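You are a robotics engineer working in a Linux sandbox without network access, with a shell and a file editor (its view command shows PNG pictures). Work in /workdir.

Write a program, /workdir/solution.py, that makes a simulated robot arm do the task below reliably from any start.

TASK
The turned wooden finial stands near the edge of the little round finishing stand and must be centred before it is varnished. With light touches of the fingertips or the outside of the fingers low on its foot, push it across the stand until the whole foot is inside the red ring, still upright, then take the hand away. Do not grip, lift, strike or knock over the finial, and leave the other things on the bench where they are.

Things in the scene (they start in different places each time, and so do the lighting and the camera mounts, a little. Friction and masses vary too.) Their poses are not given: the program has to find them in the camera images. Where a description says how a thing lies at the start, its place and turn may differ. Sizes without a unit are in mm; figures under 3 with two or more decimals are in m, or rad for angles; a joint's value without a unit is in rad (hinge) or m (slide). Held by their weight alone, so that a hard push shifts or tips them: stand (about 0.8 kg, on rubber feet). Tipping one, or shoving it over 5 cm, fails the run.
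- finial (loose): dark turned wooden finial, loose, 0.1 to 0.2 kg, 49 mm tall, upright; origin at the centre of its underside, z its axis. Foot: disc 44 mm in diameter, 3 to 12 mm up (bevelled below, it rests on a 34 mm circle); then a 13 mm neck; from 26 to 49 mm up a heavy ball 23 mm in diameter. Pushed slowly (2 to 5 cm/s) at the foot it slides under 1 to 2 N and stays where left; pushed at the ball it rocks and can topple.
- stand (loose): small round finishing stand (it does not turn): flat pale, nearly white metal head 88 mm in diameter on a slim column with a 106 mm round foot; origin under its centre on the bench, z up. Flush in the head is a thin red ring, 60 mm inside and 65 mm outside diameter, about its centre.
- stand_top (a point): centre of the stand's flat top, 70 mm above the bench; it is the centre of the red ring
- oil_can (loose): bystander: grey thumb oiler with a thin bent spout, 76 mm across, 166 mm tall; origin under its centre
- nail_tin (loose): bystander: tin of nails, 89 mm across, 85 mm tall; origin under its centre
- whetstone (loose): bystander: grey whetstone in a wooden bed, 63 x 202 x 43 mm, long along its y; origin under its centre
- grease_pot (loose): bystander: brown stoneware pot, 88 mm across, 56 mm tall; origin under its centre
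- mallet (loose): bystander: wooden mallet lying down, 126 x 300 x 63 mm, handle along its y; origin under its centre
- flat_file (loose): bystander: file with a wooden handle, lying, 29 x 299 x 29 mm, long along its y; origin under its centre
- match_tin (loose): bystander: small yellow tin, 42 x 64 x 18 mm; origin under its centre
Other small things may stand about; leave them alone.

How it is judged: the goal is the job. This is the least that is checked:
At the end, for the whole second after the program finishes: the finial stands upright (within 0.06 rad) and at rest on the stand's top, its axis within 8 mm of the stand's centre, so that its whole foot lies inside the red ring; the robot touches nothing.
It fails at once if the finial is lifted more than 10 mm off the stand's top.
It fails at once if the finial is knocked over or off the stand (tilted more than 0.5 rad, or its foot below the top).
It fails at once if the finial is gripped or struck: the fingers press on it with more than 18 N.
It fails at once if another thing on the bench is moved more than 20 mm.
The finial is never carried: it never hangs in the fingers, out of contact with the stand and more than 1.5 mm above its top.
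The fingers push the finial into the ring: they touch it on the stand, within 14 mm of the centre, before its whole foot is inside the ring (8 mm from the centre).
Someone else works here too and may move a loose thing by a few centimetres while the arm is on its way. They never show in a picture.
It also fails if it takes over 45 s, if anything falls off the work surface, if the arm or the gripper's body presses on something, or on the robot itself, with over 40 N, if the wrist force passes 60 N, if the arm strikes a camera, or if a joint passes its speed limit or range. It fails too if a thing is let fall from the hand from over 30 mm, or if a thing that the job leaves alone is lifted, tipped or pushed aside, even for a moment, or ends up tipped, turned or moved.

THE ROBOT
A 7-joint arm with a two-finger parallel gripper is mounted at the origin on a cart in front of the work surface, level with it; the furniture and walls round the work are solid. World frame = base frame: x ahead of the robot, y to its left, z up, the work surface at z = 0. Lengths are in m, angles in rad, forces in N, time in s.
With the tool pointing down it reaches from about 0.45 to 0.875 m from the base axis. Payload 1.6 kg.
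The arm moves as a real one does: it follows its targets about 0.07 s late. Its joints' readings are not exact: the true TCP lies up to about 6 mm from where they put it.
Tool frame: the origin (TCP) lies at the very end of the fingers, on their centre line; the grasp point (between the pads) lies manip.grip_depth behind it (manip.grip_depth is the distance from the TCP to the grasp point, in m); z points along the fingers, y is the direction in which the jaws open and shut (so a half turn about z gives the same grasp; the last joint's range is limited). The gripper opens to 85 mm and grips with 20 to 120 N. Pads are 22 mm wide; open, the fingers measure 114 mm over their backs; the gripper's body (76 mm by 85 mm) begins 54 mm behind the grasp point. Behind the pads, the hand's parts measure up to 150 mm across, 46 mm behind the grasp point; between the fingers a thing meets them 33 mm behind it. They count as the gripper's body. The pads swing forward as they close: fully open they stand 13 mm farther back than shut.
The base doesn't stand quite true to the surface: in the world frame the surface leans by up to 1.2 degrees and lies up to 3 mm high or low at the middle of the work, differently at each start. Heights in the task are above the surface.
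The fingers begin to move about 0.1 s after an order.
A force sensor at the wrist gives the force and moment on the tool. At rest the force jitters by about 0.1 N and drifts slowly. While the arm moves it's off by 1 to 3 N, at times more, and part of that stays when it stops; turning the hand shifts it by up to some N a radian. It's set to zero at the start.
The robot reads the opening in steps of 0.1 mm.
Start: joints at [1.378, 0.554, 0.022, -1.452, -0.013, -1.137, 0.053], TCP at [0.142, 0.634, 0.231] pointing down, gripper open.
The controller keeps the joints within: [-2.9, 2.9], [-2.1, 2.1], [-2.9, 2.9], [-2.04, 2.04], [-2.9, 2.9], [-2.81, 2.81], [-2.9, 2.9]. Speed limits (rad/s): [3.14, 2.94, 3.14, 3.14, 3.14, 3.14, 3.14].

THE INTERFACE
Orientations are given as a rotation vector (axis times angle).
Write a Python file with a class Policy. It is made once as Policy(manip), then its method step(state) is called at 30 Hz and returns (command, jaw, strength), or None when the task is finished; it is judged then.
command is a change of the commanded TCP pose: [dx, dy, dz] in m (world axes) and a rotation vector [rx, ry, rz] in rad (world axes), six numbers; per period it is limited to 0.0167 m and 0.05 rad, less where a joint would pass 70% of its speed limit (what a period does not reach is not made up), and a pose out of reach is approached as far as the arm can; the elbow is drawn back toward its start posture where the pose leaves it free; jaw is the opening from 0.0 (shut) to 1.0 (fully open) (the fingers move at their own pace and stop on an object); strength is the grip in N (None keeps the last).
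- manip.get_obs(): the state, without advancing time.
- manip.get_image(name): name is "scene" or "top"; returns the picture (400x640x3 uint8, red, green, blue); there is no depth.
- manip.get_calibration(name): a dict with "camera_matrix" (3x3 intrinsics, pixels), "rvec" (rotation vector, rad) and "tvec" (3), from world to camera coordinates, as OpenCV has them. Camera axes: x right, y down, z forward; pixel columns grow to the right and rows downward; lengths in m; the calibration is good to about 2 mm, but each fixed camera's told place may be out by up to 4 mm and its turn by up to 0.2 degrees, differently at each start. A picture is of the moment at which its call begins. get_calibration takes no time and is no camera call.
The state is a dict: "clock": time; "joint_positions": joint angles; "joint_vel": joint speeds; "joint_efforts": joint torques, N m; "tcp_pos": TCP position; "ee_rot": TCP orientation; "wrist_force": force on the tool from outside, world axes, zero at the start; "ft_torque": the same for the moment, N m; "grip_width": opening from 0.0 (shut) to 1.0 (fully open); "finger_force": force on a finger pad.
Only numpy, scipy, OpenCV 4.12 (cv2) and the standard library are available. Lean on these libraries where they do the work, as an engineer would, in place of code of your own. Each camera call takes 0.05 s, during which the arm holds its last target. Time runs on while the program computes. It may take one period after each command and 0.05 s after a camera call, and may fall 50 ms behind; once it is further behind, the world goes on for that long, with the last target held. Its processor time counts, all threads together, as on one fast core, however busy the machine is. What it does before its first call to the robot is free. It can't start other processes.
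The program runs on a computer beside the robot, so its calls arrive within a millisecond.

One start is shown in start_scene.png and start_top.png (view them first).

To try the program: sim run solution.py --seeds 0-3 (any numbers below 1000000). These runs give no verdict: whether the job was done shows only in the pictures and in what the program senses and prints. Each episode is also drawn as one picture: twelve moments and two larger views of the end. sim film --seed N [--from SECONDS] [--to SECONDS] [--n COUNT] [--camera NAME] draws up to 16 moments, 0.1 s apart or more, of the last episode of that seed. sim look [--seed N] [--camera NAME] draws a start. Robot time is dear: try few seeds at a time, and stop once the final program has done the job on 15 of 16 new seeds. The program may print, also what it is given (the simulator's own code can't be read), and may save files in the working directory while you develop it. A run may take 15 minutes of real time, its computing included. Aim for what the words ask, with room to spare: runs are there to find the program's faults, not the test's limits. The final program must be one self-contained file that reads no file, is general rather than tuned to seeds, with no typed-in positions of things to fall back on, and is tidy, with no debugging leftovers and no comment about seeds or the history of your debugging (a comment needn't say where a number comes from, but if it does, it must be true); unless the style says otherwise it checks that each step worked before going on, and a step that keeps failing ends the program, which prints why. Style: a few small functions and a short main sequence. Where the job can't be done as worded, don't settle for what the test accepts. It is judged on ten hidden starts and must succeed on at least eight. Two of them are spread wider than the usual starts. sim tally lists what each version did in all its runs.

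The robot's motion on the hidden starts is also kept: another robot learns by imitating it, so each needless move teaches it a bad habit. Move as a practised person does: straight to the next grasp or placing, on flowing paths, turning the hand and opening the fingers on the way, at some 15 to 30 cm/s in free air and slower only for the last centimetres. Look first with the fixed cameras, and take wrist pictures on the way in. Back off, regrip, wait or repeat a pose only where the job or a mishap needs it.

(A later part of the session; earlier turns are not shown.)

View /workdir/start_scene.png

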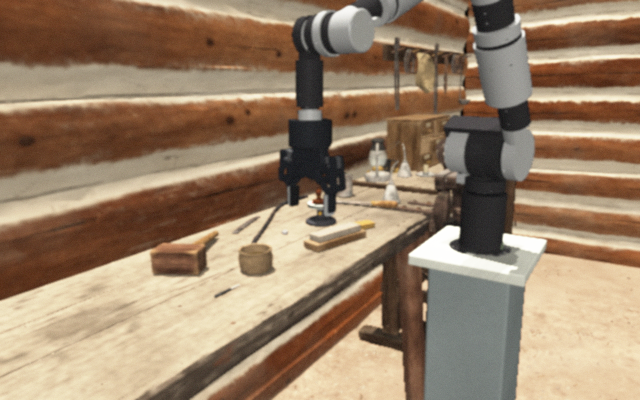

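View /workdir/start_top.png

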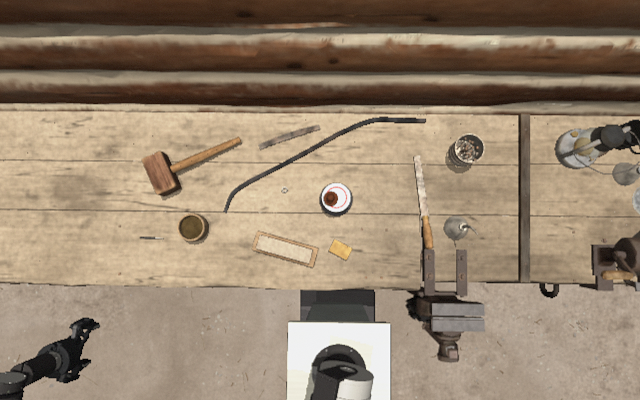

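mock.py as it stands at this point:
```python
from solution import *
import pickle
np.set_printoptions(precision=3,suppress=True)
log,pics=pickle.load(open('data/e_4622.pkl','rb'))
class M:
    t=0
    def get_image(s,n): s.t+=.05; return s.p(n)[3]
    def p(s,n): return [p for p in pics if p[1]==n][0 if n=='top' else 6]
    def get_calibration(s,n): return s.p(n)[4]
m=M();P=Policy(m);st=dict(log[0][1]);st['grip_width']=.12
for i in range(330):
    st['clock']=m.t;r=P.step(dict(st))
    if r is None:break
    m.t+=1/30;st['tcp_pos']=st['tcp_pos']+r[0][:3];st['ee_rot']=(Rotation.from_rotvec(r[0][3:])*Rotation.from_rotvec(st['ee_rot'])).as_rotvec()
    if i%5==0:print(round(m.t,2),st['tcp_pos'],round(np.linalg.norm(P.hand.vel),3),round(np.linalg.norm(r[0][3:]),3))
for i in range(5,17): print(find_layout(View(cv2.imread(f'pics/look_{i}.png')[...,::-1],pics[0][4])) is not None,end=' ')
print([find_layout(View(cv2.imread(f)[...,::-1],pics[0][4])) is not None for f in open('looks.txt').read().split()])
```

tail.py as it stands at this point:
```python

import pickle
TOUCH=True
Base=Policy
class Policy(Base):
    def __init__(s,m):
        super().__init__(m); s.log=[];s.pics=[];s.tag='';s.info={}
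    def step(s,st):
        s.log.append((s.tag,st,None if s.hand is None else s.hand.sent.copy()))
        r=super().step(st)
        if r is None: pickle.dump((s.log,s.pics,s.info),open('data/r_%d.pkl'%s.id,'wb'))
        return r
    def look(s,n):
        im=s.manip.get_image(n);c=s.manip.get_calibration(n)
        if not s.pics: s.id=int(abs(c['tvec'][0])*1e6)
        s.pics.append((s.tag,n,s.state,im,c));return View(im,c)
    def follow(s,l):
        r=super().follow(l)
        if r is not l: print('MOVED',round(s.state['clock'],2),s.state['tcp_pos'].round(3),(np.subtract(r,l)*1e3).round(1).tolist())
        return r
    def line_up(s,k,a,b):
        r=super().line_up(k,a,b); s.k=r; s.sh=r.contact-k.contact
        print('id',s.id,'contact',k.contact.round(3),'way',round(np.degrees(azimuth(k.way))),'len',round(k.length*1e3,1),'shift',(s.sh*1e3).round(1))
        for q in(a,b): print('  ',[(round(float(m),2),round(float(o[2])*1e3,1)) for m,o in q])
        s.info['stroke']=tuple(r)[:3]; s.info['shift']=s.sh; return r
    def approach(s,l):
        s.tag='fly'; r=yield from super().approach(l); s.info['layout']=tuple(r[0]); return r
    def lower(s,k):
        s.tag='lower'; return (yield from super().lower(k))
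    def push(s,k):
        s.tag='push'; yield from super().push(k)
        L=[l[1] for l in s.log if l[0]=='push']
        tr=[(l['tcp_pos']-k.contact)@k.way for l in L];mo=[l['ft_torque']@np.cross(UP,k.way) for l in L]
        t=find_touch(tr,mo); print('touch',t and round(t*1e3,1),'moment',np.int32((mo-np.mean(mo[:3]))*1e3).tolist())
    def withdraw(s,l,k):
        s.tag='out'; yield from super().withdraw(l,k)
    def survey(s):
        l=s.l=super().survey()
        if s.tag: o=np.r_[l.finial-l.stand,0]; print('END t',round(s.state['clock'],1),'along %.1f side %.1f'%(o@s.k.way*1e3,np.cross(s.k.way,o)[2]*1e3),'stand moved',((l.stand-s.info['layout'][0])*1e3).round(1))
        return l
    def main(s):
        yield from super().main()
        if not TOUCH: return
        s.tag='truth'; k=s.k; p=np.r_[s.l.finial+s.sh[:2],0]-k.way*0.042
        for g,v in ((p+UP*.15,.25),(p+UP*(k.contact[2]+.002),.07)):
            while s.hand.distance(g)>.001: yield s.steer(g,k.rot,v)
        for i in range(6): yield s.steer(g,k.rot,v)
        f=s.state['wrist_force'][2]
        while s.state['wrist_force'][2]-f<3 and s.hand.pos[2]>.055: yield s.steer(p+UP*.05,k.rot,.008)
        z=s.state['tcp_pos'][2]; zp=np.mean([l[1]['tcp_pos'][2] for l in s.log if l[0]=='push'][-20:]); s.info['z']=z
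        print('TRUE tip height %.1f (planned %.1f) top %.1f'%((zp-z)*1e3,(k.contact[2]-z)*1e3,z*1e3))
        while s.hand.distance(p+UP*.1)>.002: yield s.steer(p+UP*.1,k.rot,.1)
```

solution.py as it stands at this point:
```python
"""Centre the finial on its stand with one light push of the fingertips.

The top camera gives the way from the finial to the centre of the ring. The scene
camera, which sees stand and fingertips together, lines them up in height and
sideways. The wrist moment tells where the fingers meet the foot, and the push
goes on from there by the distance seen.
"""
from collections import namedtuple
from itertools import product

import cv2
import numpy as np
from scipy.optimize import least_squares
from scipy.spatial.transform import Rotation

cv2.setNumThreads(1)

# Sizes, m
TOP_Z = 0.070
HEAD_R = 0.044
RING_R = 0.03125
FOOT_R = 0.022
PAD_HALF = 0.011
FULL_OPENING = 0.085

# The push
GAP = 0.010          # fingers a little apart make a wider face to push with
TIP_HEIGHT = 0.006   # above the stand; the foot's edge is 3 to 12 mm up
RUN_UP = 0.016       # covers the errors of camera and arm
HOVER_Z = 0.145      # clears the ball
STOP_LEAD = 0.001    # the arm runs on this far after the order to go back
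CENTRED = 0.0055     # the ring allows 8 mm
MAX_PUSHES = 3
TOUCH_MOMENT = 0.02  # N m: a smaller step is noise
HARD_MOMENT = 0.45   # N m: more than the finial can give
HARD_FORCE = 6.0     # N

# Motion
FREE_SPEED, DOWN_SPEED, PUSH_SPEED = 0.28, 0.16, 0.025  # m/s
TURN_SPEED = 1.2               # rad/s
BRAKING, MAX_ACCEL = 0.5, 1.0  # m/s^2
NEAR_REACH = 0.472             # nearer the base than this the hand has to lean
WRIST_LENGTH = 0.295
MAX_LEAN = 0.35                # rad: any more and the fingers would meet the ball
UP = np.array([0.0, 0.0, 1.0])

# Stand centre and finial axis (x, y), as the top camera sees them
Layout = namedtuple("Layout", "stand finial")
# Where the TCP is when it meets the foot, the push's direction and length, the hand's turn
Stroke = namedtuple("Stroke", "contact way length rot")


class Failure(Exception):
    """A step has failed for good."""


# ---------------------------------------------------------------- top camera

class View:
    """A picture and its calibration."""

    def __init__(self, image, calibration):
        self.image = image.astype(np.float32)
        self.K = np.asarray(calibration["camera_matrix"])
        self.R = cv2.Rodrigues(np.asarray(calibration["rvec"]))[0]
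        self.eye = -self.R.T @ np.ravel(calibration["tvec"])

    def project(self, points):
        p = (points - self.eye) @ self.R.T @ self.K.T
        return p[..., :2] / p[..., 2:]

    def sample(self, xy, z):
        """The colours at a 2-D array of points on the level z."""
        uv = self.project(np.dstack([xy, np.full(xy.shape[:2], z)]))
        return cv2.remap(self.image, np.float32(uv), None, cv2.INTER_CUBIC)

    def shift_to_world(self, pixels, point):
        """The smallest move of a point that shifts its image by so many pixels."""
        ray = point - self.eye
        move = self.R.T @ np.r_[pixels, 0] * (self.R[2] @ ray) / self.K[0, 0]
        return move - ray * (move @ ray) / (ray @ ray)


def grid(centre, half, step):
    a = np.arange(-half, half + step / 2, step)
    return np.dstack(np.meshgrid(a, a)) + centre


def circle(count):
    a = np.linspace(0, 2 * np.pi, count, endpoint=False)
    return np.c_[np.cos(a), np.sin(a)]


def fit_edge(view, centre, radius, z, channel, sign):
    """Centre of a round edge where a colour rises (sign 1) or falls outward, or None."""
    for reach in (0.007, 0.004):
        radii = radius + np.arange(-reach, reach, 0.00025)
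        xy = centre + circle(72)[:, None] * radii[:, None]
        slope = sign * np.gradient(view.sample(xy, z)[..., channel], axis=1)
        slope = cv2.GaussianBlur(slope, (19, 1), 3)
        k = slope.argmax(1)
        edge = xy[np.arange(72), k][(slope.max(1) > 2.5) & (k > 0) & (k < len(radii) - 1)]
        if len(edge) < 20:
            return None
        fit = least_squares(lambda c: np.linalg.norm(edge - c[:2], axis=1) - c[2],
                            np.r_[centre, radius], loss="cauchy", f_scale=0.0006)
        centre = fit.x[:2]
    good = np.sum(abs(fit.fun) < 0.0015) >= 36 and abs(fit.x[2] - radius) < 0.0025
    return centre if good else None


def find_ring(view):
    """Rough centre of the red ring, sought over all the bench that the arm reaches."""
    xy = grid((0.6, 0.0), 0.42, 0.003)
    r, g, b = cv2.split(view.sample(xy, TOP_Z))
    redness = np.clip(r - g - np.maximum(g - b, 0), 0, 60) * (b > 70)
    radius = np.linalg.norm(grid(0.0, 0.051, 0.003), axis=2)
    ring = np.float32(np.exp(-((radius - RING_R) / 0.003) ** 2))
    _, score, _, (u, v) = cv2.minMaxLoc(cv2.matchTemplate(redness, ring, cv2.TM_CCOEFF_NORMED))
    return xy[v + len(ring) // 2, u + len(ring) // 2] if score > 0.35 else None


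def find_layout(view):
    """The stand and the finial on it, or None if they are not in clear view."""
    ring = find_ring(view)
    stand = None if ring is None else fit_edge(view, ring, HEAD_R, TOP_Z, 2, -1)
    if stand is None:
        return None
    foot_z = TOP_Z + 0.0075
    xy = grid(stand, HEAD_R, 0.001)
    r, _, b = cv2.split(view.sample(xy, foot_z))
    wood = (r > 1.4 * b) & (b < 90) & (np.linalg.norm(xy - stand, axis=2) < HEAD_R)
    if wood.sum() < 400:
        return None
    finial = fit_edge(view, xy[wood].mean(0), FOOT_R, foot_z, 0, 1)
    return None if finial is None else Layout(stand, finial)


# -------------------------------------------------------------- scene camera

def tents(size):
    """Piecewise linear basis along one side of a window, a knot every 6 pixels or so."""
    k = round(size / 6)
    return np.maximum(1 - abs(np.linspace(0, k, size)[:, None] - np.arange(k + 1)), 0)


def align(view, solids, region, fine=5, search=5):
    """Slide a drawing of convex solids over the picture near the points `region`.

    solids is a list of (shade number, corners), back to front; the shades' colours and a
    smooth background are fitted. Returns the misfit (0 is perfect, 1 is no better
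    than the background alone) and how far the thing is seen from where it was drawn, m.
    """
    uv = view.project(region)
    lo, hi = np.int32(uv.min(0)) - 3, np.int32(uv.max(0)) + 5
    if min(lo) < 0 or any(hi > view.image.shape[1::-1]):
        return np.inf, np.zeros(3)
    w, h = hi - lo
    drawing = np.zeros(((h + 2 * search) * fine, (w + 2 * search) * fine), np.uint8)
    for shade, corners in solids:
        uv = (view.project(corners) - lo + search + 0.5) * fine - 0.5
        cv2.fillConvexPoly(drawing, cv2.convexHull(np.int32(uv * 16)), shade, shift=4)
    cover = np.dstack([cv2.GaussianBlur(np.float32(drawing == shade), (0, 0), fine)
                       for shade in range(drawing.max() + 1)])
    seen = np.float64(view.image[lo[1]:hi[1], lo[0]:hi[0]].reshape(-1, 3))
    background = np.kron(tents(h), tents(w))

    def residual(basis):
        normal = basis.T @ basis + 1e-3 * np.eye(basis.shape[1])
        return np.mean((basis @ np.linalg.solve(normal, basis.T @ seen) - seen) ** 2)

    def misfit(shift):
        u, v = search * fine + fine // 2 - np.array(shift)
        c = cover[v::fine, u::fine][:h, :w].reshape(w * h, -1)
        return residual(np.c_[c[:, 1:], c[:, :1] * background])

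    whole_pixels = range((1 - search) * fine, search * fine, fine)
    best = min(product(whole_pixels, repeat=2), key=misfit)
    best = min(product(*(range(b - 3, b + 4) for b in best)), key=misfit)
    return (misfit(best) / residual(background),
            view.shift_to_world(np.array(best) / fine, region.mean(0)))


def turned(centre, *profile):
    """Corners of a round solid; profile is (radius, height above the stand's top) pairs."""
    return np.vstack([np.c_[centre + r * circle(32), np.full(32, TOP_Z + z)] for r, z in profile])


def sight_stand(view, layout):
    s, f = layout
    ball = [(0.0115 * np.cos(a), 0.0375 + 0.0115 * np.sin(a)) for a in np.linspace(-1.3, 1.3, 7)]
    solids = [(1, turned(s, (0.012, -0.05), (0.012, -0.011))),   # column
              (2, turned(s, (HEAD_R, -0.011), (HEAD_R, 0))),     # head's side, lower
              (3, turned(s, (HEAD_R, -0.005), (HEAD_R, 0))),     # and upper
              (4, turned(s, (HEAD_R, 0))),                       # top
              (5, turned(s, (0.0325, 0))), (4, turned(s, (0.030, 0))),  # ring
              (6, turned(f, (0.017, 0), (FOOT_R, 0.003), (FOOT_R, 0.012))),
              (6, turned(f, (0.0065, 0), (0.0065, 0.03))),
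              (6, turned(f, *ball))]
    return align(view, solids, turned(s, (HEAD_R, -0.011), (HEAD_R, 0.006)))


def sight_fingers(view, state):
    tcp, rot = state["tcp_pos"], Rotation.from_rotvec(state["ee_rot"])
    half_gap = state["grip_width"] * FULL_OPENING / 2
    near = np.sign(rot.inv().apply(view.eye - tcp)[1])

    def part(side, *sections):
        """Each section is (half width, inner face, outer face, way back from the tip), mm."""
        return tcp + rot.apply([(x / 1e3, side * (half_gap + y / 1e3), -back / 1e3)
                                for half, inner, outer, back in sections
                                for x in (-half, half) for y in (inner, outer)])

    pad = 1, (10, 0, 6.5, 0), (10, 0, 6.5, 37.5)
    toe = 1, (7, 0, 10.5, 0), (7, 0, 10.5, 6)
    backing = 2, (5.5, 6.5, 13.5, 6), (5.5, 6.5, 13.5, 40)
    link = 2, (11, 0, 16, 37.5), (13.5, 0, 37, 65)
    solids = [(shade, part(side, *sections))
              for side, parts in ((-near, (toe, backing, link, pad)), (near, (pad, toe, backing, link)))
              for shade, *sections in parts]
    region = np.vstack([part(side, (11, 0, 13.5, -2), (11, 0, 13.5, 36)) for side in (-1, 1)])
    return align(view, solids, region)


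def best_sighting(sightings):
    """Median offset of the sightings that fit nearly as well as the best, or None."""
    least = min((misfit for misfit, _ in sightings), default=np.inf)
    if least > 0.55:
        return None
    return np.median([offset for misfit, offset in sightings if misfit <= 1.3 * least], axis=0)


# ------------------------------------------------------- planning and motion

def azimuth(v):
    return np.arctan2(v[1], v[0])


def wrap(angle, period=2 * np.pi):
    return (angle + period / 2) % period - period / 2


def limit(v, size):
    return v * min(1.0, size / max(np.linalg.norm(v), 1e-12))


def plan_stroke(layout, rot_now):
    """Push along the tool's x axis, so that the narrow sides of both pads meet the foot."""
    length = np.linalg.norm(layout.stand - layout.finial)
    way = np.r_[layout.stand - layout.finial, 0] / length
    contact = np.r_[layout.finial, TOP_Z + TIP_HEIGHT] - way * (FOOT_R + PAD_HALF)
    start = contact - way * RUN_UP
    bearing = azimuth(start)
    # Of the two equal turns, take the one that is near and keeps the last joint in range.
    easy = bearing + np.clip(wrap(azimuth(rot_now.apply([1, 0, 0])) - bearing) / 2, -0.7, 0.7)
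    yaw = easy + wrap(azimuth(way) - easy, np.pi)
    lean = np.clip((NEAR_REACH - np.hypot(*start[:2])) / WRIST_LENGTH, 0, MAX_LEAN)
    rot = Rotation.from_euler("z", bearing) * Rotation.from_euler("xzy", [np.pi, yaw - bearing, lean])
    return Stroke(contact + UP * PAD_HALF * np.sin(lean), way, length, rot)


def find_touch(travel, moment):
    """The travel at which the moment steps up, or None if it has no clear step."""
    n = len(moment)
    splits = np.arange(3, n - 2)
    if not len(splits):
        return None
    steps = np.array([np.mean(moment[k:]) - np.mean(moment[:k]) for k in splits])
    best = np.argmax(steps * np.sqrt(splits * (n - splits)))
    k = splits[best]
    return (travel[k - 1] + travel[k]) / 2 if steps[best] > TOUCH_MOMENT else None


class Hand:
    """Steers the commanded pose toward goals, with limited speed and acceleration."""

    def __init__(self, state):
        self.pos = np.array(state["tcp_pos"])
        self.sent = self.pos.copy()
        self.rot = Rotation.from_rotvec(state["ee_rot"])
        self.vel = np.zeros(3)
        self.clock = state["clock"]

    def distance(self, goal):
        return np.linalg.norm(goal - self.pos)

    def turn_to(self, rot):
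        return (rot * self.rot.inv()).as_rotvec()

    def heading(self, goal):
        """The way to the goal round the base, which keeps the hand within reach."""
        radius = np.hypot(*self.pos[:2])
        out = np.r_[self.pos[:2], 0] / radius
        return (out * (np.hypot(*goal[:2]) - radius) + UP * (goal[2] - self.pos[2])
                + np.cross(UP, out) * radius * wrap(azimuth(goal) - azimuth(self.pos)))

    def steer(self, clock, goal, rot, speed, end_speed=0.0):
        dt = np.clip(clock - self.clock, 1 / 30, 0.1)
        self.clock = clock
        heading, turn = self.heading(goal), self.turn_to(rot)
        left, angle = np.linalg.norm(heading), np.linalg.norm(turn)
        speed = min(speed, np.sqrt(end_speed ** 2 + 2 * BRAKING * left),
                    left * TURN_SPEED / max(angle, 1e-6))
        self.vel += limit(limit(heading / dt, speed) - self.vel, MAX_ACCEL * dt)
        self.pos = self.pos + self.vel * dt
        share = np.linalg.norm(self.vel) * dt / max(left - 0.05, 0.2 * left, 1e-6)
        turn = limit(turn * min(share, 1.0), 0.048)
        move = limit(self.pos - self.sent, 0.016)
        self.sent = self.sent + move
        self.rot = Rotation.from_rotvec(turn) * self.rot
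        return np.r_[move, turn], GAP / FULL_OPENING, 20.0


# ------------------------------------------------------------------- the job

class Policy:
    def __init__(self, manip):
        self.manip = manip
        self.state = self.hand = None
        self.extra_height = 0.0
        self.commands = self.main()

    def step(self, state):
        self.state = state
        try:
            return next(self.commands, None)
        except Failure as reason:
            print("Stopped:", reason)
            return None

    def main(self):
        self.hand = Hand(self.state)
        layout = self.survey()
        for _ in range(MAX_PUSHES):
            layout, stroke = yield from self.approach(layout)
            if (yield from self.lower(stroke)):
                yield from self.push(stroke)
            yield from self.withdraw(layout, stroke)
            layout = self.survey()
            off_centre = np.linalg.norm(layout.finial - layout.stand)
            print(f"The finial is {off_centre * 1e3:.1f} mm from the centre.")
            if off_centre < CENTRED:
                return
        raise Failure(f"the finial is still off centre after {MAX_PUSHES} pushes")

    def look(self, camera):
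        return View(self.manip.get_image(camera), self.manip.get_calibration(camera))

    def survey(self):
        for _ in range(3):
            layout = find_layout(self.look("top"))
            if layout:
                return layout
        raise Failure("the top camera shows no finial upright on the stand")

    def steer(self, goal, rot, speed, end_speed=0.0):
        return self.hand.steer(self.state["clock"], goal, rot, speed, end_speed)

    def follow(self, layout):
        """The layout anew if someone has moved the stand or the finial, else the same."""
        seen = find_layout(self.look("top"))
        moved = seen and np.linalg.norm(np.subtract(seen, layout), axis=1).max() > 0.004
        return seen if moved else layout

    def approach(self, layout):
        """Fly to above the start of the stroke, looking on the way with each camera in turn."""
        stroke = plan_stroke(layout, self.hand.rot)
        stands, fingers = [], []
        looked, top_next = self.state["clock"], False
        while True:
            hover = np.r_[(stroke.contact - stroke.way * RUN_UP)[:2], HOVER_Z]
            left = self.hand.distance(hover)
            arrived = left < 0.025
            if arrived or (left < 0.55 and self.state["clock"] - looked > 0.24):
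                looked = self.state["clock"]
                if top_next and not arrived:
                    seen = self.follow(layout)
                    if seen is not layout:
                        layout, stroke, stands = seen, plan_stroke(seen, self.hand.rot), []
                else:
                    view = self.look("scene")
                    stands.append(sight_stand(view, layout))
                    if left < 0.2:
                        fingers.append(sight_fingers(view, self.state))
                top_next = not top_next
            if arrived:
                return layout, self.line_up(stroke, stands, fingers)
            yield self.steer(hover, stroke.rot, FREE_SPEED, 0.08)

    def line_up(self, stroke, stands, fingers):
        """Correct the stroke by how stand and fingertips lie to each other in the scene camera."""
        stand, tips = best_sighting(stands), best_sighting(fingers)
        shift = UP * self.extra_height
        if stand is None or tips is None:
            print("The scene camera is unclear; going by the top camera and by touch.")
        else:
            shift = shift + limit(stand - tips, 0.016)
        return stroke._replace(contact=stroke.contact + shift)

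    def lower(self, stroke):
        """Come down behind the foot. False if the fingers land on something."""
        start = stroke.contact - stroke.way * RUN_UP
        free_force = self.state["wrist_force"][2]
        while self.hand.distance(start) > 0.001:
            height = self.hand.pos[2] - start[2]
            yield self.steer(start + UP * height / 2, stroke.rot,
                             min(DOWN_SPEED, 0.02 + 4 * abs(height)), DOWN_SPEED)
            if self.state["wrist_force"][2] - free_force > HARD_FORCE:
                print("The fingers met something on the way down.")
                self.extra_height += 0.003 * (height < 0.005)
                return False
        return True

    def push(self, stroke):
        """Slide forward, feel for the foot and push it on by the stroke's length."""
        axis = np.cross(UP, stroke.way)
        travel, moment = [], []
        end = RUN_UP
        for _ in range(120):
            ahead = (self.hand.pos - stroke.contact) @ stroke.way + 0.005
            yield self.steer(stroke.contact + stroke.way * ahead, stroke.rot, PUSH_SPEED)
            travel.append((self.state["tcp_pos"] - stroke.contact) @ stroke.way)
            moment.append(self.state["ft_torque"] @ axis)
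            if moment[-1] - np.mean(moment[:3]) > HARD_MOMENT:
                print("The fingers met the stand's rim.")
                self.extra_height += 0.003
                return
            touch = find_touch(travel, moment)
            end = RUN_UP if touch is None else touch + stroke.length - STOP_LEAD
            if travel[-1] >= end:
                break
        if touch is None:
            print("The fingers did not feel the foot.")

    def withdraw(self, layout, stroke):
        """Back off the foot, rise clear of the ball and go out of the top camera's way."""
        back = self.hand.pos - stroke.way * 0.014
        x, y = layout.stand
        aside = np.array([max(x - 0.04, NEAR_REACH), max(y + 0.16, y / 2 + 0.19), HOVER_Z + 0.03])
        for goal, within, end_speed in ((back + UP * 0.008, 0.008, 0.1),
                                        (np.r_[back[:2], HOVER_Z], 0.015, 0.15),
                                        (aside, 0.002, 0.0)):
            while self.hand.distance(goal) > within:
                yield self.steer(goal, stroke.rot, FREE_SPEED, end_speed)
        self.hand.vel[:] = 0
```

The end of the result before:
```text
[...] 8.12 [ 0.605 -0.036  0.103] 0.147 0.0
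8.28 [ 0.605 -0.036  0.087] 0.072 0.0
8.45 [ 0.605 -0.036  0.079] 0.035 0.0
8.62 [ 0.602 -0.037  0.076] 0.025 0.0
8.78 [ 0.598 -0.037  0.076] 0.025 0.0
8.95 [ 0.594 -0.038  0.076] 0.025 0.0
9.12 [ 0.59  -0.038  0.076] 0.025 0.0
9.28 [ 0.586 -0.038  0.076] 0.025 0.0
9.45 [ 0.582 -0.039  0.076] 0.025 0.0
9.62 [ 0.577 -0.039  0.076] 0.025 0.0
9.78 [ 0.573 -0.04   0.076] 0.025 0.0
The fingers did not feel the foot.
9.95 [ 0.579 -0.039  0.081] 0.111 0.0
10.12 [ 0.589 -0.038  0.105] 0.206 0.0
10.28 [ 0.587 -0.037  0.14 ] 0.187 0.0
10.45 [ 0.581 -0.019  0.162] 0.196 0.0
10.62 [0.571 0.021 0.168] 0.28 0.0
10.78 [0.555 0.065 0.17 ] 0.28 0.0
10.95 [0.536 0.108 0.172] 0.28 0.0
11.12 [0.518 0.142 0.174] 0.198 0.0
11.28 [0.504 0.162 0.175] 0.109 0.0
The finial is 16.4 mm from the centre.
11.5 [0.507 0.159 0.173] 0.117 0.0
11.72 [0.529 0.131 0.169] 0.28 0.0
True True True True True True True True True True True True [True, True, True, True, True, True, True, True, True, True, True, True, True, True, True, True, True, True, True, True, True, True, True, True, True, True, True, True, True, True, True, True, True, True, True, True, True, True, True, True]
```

```bash
cd /workdir; cat solution.py tail.py > dev.py; sim run dev.py --seeds 3-5; sim run dev.py --seeds 11
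```

```text
seed 3: ran (11.38 s)
  peaks (forces smoothed over 0.04 s; joint_speed as a share of its limit): {'wrist_N': 9.3, 'joint_speed': 0.19}
  printed:
    id 38819 contact [0.578 0.023 0.076] way -156 len 16.4 shift [-2.  -1.8 -2.4]
       [(0.17, 2.0), (0.17, 2.0), (0.17, 2.0), (0.16, 2.0), (0.16, 2.0)]
       [(0.13, 4.4), (0.39, 4.7)]
    touch 1.3 moment [-6, 4, 2, -15, -28, -26, -30, -21, -23, -29, -18, -25, -19, -23, -23, -29, -28, -24, -23, -31, -28, -27, 105, 48, 30, 26, 32, 23, 25, 27, 17, 28, 33, 27, 26, 35, 26, 19, 21, 30, 25]
    END t 6.5 along -0.1 side 2.2 stand moved [-0.1 -0.1]
    The finial is 2.2 mm from the centre.
    TRUE tip height 4.1 (planned 4.0) top 69.6
seed 4: ran (13.25 s)
  peaks (forces smoothed over 0.04 s; joint_speed as a share of its limit): {'wrist_N': 7.89, 'joint_speed': 0.2}
  printed:
    id 37788 contact [ 0.62  -0.156  0.076] way 33 len 19.8 shift [ 0.1 -1.5  4.5]
       [(0.16, 5.1), (0.16, 5.1), (0.16, 5.1), (0.16, 5.1), (0.25, 2.9)]
       [(0.17, 0.6), (0.29, 2.8)]
    touch 0.2 moment [-10, -2, 12, 4, -5, -7, -18, -8, -5, -11, -11, -24, -15, -17, -12, -21, -16, -19, -8, -19, -12, 23, 47, 47, 39, 33, 28, 27, 23, 33, 30, 29, 30, 32, 36, 30, 33, 30, 32, 28, 27, 25, 38, 31]
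    END t 7.7 along 0.8 side 2.6 stand moved [0.1 0.1]
    The finial is 2.8 mm from the centre.
    TRUE tip height 8.1 (planned 7.2) top 73.3
seed 5: ran (12.48 s)
  peaks (forces smoothed over 0.04 s; joint_speed as a share of its limit): {'wrist_N': 8.1, 'joint_speed': 0.23}
  printed:
    The scene camera is unclear; going by the top camera and by touch.
    id 37844 contact [ 0.651 -0.063  0.076] way 96 len 16.1 shift [0. 0. 0.]
       [(0.12, 2.3), (0.12, 2.3), (0.12, 2.3), (0.13, 2.3), (0.31, 3.0)]
       [(0.63, 2.3), (0.7, 3.1)]
    touch -3.9 moment [3, -11, 8, 14, 18, -15, -5, 0, 8, 17, 3, 0, 0, -8, -7, 2, 144, 28, 56, 60, 51, 52, 33, 53, 46, 59, 57, 53, 70, 62, 64, 70, 71, 62, 66]
    END t 7.1 along 0.5 side -1.7 stand moved [ 0. -0.]
    The finial is 1.7 mm from the centre.
    TRUE tip height 7.2 (planned 7.2) top 68.8
seed 3 drawn, picture: /workdir/pics/film_11_3.png
seed 4 drawn, picture: /workdir/pics/film_11_4.png
seed 5 drawn, picture: /workdir/pics/film_11_5.png
3 run
seed 11: ran (12.1 s)
  peaks (forces smoothed over 0.04 s; joint_speed as a share of its limit): {'wrist_N': 4.93, 'joint_speed': 0.22}
  printed:
    id 28219 contact [ 0.41  -0.053  0.079] way 36 len 18.3 shift [-1.1 -0.3 -2.1]
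       [(0.53, -2.8), (0.53, -2.8), (0.53, -2.8), (0.51, -2.8), (0.53, -2.8), (0.52, -2.8)]
       [(0.21, -0.7), (0.42, -0.2), (0.39, -0.1)]
    touch 1.7 moment [0, -15, 16, 16, 8, -5, 0, -4, -1, -1, -5, -5, -8, -4, -5, -2, -7, 0, -5, -6, -6, -3, 102, 60, 52, 66, 56, 59, 65, 62, 67, 55, 60, 58, 64, 61, 64, 62, 61, 63, 64, 59, 69, 58]
    END t 6.8 along 0.3 side 2.9 stand moved [0.1 0. ]
    The finial is 2.9 mm from the centre.
    TRUE tip height 6.3 (planned 5.4) top 71.1
seed 11 drawn, picture: /workdir/pics/film_12_11.png
1 run
```

```bash
cd /workdir; cat > show.py <<'E'
from solution import *
import pickle,sys
rows=[];plot=np.full((300,1800,3),255,np.uint8)
for j,i in enumerate(sys.argv[1:]):
    log,pics,info=pickle.load(open(f'data/r_{i}.pkl','rb'))
    row=[]
    for tag,n,st,im,cal in [p for p in pics if p[1]=='scene'][-5:]:
        v=View(im,cal); u=v.project(np.r_[info['layout'][0],0.1]).astype(int)
        row.append(cv2.resize(im[u[1]-40:u[1]+20,u[0]-40:u[0]+20,::-1],None,fx=6,fy=6,interpolation=cv2.INTER_CUBIC))
    rows.append(np.hstack(row+[row[0]*0]*(5-len(row))))
    L=[l[1] for l in log if l[0]!='truth'];t=np.array([l['clock'] for l in L]);p=np.array([l['tcp_pos'] for l in L])
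    v=np.linalg.norm(np.diff(p,axis=0),axis=1)/np.diff(t)
    cv2.polylines(plot,[np.int32(np.c_[t[1:]*220,295-v*800])],False,[(255,0,0),(0,150,0),(0,0,255),(0,0,0)][j%4])
    print(i,np.abs([l['joint_positions'] for l in L]).max(0).round(2))
cv2.imwrite('z.png',np.vstack(rows+[plot]))
E
python3 show.py 37844 28219 37788; sim film --seed 11 --from 3.6 --to 5.8 --n 8
```

View /workdir/z.png

```text
37844 [1.38 0.73 0.02 1.57 0.01 1.14 1.74]
28219 [1.38 0.61 0.32 2.   0.23 1.14 0.93]
37788 [1.38 0.73 0.14 1.61 0.11 1.14 0.89]
picture: /workdir/pics/part_0_11.png
```

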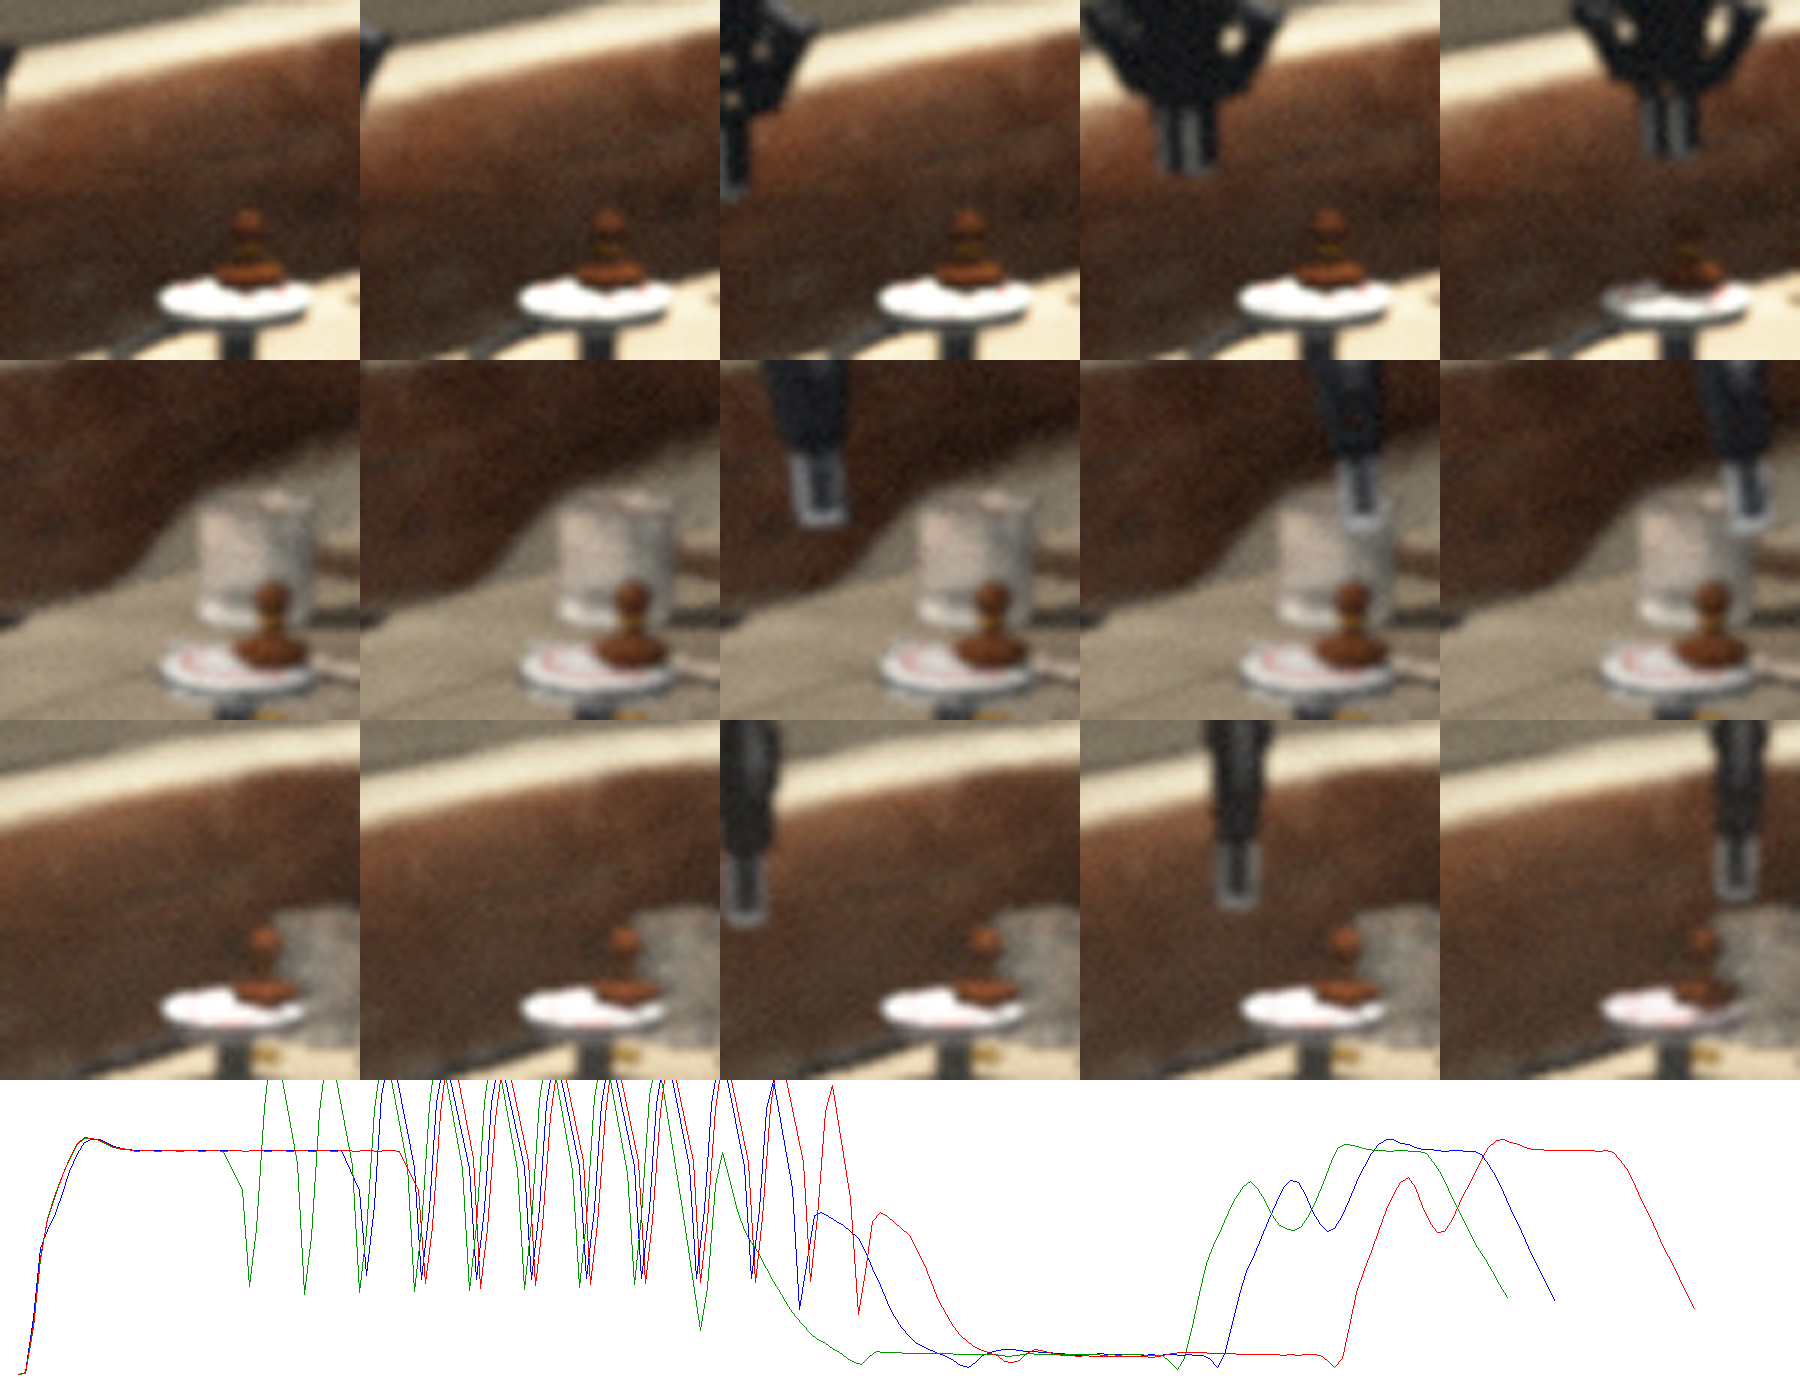

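View /workdir/pics/part_0_11.png

```bash
cd /workdir; python3 - <<'E'
s=open('solution.py').read()
a=s.index("    solids = [(shade, part(side");b=s.index("    region = np.vstack([part")
s=s[:a]+'''    far_finger, near_finger = (toe, backing, link, pad, rubber), (rubber, pad, toe, backing, link)
    solids = [(shade, part(side, *sections))
              for side, parts in ((-near, far_finger), (near, near_finger))
              for shade, *sections in parts]
'''+s[b:]
s=s.replace("    pad = 1, (10, 0, 6.5, 0), (10, 0, 6.5, 37.5)\n    toe = 1, (7, 0, 10.5, 0), (7, 0, 10.5, 6)","    rubber = 2, (10, 0, 1, 0), (10, 0, 1, 37.5)\n    pad = 1, (10, 1, 7, 0), (10, 1, 7, 37.5)\n    toe = 1, (7, 7, 10.5, 0), (7, 7, 10.5, 6)").replace("(5.5, 6.5, 13.5, 6), (5.5, 6.5, 13.5, 40)","(5.5, 7, 13.5, 6), (5.5, 7, 13.5, 40)")
open('solution.py','w').write(s)
E
cat > off.py <<'E'
from solution import *
import pickle,glob,os
np.set_printoptions(precision=1,suppress=True,linewidth=200)
def fmt(r): return '%.2f(%.1f %.1f)'%(r[0],r[1][0]*1e3/.83,r[1][2]*1e3)
for fn in sorted(glob.glob('data/[er]_*.pkl'),key=os.path.getmtime):
    D=pickle.load(open(fn,'rb'));pics=D[1]
    l=find_layout(View(*pics[0][3:])); sel=[p for p in pics if p[1]=='scene' and p[0]=='fly'][-5:]
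    z=D[2].get('z',0) if len(D)>2 else {'4168':.0728,'3323':.0695,'4622':.0692}[fn[7:11]]
    S=[sight_stand(View(*p[3:]),l) for p in sel];F=[sight_fingers(View(*p[3:]),p[2]) for p in sel[-2:]]
    s,f=best_sighting(S),best_sighting(F)
    print(fn[5:-4],'S',*map(fmt,S),'F',*map(fmt,F),'| est',None if s is None or f is None else round((s-f)[2]*1e3,1),'true',round(z*1e3-70,1))
    T=[p[3] for p in pics if p[1]=='top'];cv2.imwrite('data/d_%s.png'%fn[5:-4],cv2.absdiff(T[0],T[-1])[100:300])
E
python3 off.py; python3 -c "
import cv2,glob,numpy as np
a=[cv2.imread(f) for f in glob.glob('data/d_r*')];cv2.imwrite('z.png',np.vstack(a))"
```

View /workdir/z.png

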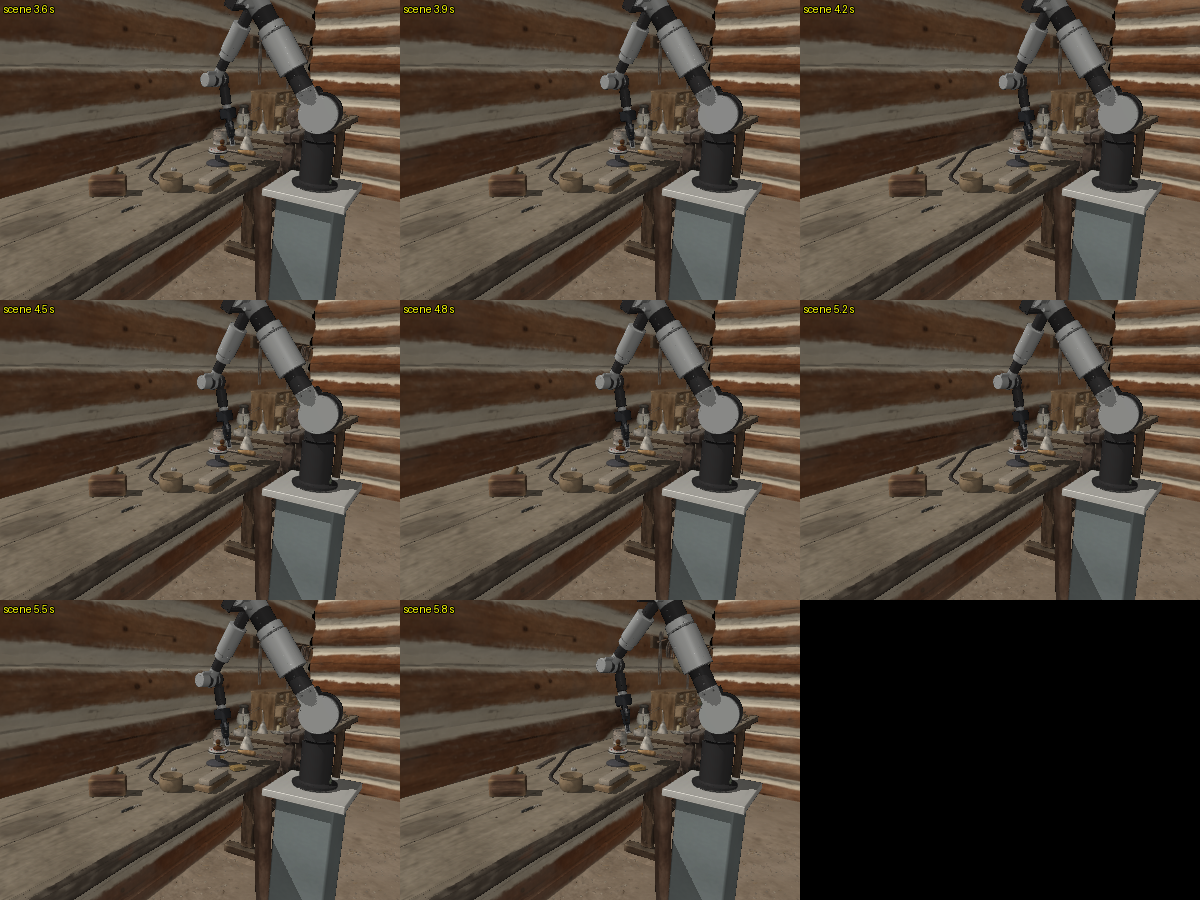

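```text
e_3323 S 0.15(1.4 -4.0) 0.15(1.4 -4.0) 0.20(1.4 -4.0) 0.30(2.0 -4.0) 0.33(1.4 -4.0) F 0.10(6.2 -4.1) 0.10(6.4 -3.4) | est -0.3 true -0.5
e_4168 S 0.12(-9.4 -1.6) 0.12(-9.4 -1.6) 0.41(-9.4 -1.6) 0.52(-8.7 -1.6) 0.59(-8.6 -0.9) F 0.39(-2.3 -2.7) 0.44(-2.3 -2.8) | est 1.1 true 2.8
e_4622 S 0.50(-6.4 -9.6) 0.86(-7.7 -8.9) 0.78(-6.0 -6.9) 0.54(-3.0 -6.2) 0.34(-3.1 -6.8) F 0.39(5.7 -4.7) 0.55(5.8 -4.0) | est -2.2 true -0.8
r_38819 S 0.17(4.4 2.0) 0.17(4.4 2.0) 0.17(4.4 2.0) 0.16(4.4 2.0) 0.16(4.4 2.0) F 0.12(6.8 4.4) 0.24(7.6 4.7) | est -2.4 true -0.4
r_37844 S 0.12(7.3 2.3) 0.12(7.3 2.3) 0.12(7.3 2.3) 0.13(7.3 2.3) 0.31(6.0 3.0) F 0.24(10.4 1.7) 0.31(11.5 2.5) | est 0.6 true -1.2
r_37788 S 0.16(7.7 5.1) 0.16(7.7 5.1) 0.16(7.7 5.1) 0.16(7.7 5.1) 0.25(6.6 2.9) F 0.15(7.6 0.6) 0.29(8.6 2.8) | est 4.5 true 3.3
r_28219 S 0.53(3.1 -2.8) 0.53(3.1 -2.8) 0.51(3.1 -2.8) 0.53(3.1 -2.8) 0.52(3.1 -2.8) F 0.41(5.6 -0.2) 0.39(3.5 -0.1) | est -2.6 true 1.1
```

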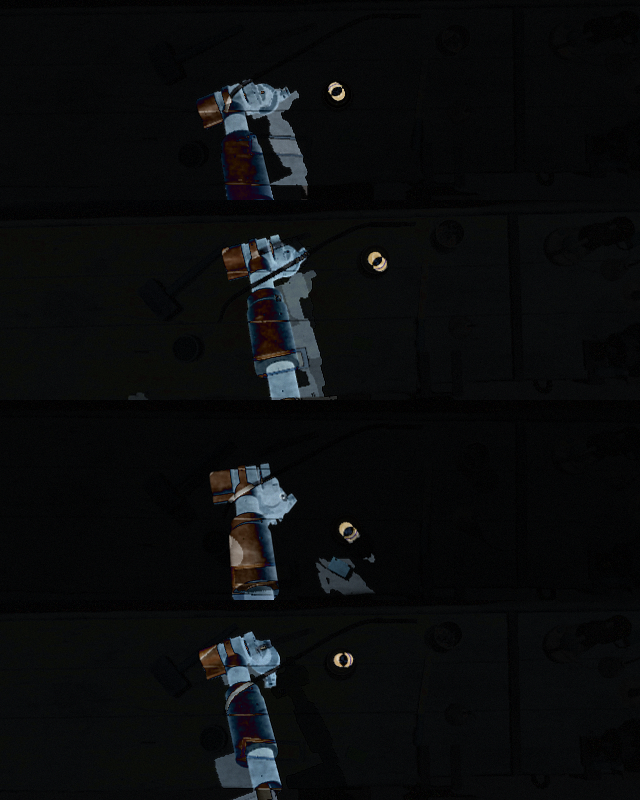

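```bash
cd /workdir; python3 - <<'E'
s=open('solution.py').read()
def rep(a,b):
    global s
    assert a in s,a
    s=s.replace(a,b)
def between(a,b,new):
    global s
    i=s.index(a);j=s.index(b,i) if b else len(s);s=s[:i]+new+s[j:]
rep("GAP = 0.010 ","GAP = 0.008 ")
rep("TIP_HEIGHT = 0.006   #","TIP_HEIGHT = 0.0055  #")
rep("# Motion\n","""# Sighting with the scene camera
POOR_FIT = 0.65
SIGHT_TRUST = np.array([1.0, 1.0, 0.75])  # its heights are mixed with error along its line of sight

# Motion
PERIOD = 1 / 30
""")
between("def best_sighting","# ------------------------------------------------------- planning",'''def mean_offset(sightings, margin):
    """Mean offset of the good sightings within `margin` of the best one's misfit, or None."""
    worst = min(POOR_FIT, min(misfit for misfit, _ in sightings) + margin)
    good = [offset for misfit, offset in sightings if misfit <= worst]
    return np.mean(good, axis=0) if good else None


def has_moved(sightings):
    """Whether the last sighting is away from a good first one."""
    (misfit, first), (_, last) = sightings[0], sightings[-1]
    return misfit < POOR_FIT and np.linalg.norm(last - first) > 0.007


''')
rep('''def find_touch(''','''def clear_y(layout):
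    """With the hand further left than this, the arm leaves the top camera's view of the stand free."""
    y = layout.stand[1]
    return max(y + 0.13, y / 2 + 0.16)


def find_touch(''')
rep('''        self.sent = self.pos.copy()
''','')
rep('''        self.clock = state["clock"]
''','')
between("    def steer(self, clock","# ------------------------------------------------------------------- the job",'''    def steer(self, goal, rot, speed, end_speed=0.0):
        """One period's command; the turn is spread over the way and done before its end."""
        heading, turn = self.heading(goal), (rot * self.rot.inv()).as_rotvec()
        left, angle = np.linalg.norm(heading), np.linalg.norm(turn)
        speed = min(speed, np.sqrt(end_speed ** 2 + 2 * BRAKING * left),
                    left * TURN_SPEED / max(angle, 1e-6))
        self.vel += limit(limit(heading / PERIOD, speed) - self.vel, MAX_ACCEL * PERIOD)
        move = self.vel * PERIOD
        share = np.linalg.norm(move) / max(left - 0.05, 0.2 * left, 1e-6)
        turn = limit(turn * min(share, 1.0), 0.048)
        self.pos = self.pos + move
        self.rot = Rotation.from_rotvec(turn) * self.rot
        return np.r_[move, turn], GAP / FULL_OPENING, 20.0


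''')
between("    def turn_to","    def heading","")
between("    def steer(self, goal, rot, speed, end_speed=0.0):\n        return","    def lower",'''    def fly(self, stroke, within, past_y=-np.inf):
        """Head for above the stroke's start, until that near it or until past a given y."""
        hover = np.r_[(stroke.contact - stroke.way * RUN_UP)[:2], HOVER_Z]
        while self.hand.distance(hover) > within and self.hand.pos[1] > past_y:
            yield self.hand.steer(hover, stroke.rot, FREE_SPEED, 0.08)

    def approach(self, layout):
        """Fly in, looking on the way. Returns the latest layout, the stroke, and whether to go on."""
        stroke = plan_stroke(layout, self.hand.rot)
        yield from self.fly(stroke, 0.29, clear_y(layout) + 0.12)
        stands = [sight_stand(self.look("scene"), layout)]

        yield from self.fly(stroke, 0.17, clear_y(layout))
        seen = find_layout(self.look("top"))
        if seen and np.linalg.norm(np.subtract(seen, layout), axis=1).max() > 0.004:
            print("The stand or the finial has been moved; following it.")
            layout, stroke, stands = seen, plan_stroke(seen, self.hand.rot), []

        fingers = []
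        for within in (0.09, 0.025):
            yield from self.fly(stroke, within)
            view = self.look("scene")
            stands.append(sight_stand(view, layout))
            fingers.append(sight_fingers(view, self.state))
        if has_moved(stands):
            print("The stand has been moved under the hand; looking again.")
            return layout, stroke, False
        return layout, self.line_up(stroke, stands, fingers), True

    def line_up(self, stroke, stands, fingers):
        """Correct the stroke by how stand and fingertips lie to each other in the scene camera."""
        stand, tips = mean_offset(stands, 0.05), mean_offset(fingers, 0.25)
        shift = UP * self.extra_height
        if stand is None or tips is None:
            print("The scene camera is unclear; going by the top camera and by touch.")
        else:
            shift = shift + limit(stand - tips, 0.016) * SIGHT_TRUST
        return stroke._replace(contact=stroke.contact + shift)

''')
rep('''            layout, stroke = yield from self.approach(layout)
            if (yield from self.lower(stroke)):
                yield from self.push(stroke)
            yield from self.withdraw(layout, stroke)
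''','''            layout, stroke, in_place = yield from self.approach(layout)
            if in_place:
                if (yield from self.lower(stroke)):
                    yield from self.push(stroke)
                yield from self.rise(stroke)
            yield from self.move_aside(layout, stroke)
''')
between("    def withdraw",None,'''    def rise(self, stroke):
        """Back off the foot and go up, clear of the ball."""
        back = self.hand.pos - stroke.way * 0.014
        yield from self.move(back + UP * 0.008, stroke.rot, within=0.008, end_speed=0.1)
        yield from self.move(np.r_[back[:2], HOVER_Z], stroke.rot, within=0.015, end_speed=0.15)

    def move_aside(self, layout, stroke):
        aside = np.array([max(layout.stand[0] - 0.04, NEAR_REACH), clear_y(layout) + 0.03, HOVER_Z + 0.03])
        yield from self.move(aside, stroke.rot, within=0.001)
        self.hand.vel[:] = 0

    def move(self, goal, rot, within, end_speed=0.0):
        while self.hand.distance(goal) > within:
            yield self.hand.steer(goal, rot, FREE_SPEED, end_speed)
''')
s=s.replace("yield self.steer(","yield self.hand.steer(")
rep("""stroke.rot,
                             min(DOWN""","""stroke.rot,
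                                  min(DOWN""")
rep("        end = RUN_UP\n","")
rep("MAX_PUSHES = 3","MAX_TRIES = 4");rep("range(MAX_PUSHES)","range(MAX_TRIES)");rep("{MAX_PUSHES} pushes","{MAX_TRIES} tries")
open('solution.py','w').write(s)
s=open('tail.py').read()
s=s.replace("s.steer(","s.hand.steer(").replace("hand.sent","hand.pos")
between("    def follow","    def line_up","")
rep("""    def withdraw(s,l,k):
        s.tag='out'; yield from super().withdraw(l,k)""","""    def rise(s,k):
        s.tag='out'; yield from super().rise(k)""")
rep("s.info['layout']=tuple(r[0]);","s.info['layout']=tuple(r[0]); s.k=r[1]; print('mid top',find_layout(View(*[p for p in s.pics if p[1]=='top'][-1][3:])) is not None);")
open('tail.py','w').write(s)
E
cat > late.py <<'E'
from solution import *
import pickle,glob
for fn in glob.glob('data/[er]_*.pkl'):
    pics=pickle.load(open(fn,'rb'))[1]
    l=find_layout(View(*pics[0][3:])); sel=[View(*p[3:]) for p in pics if p[1]=='scene' and p[0]=='fly']
    a=sight_stand(sel[len(sel)//2 if len(sel)>4 else 0],l)
    print(fn,has_moved([a,sight_stand(sel[-1],l)]),[''.join('x' if has_moved([a,sight_stand(sel[-1],Layout(l.stand+d*r,l.finial+d*r))]) else '.' for d in circle(16)) for r in(.02,.035)])
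E
python3 late.py; python3 mock.py | awk 'NR%4==0' | head -12
```

```text
data/r_37788.pkl False ['xxxxx..xxxxxxxxx', 'xxxxxxx.xxxxxxxx']
data/r_28219.pkl False ['xxxxx..xxxxxx..x', 'xxx.xxxxxxxxxxxx']
data/e_4622.pkl False ['xxxxx..xxxxxxx.x', 'xxxxxxxxxxxxxxxx']
data/r_37844.pkl False ['xxxxx..xxxxxx..x', 'xxxxxxxxxxxxxxxx']
data/e_4168.pkl False ['xxxxx..xxxxxx..x', 'xxxxxxxxxxxxxxxx']
data/e_3323.pkl False ['xxxxx..xxxxxx..x', 'xxxxxxxxxxxxxxxx']
data/r_38819.pkl False ['xxxxx..xxxxxx..x', 'xxxxxxxx.xxxxxxx']
0.58 [0.249 0.595 0.22 ] 0.28 0.013
1.25 [0.404 0.493 0.202] 0.28 0.014
1.92 [0.522 0.35  0.184] 0.28 0.014
2.63 [0.593 0.179 0.166] 0.28 0.014
3.4 [ 0.609 -0.001  0.149] 0.223 0.001
3.95 [ 0.605 -0.036  0.094] 0.107 0.0
4.62 [ 0.596 -0.037  0.076] 0.025 0.0
5.28 [ 0.58  -0.039  0.076] 0.025 0.0
5.78 [ 0.585 -0.039  0.087] 0.139 0.0
6.45 [0.565 0.039 0.169] 0.28 0.0
7.12 [0.501 0.166 0.175] 0.072 0.0
7.77 [0.549 0.099 0.163] 0.28 0.0
```

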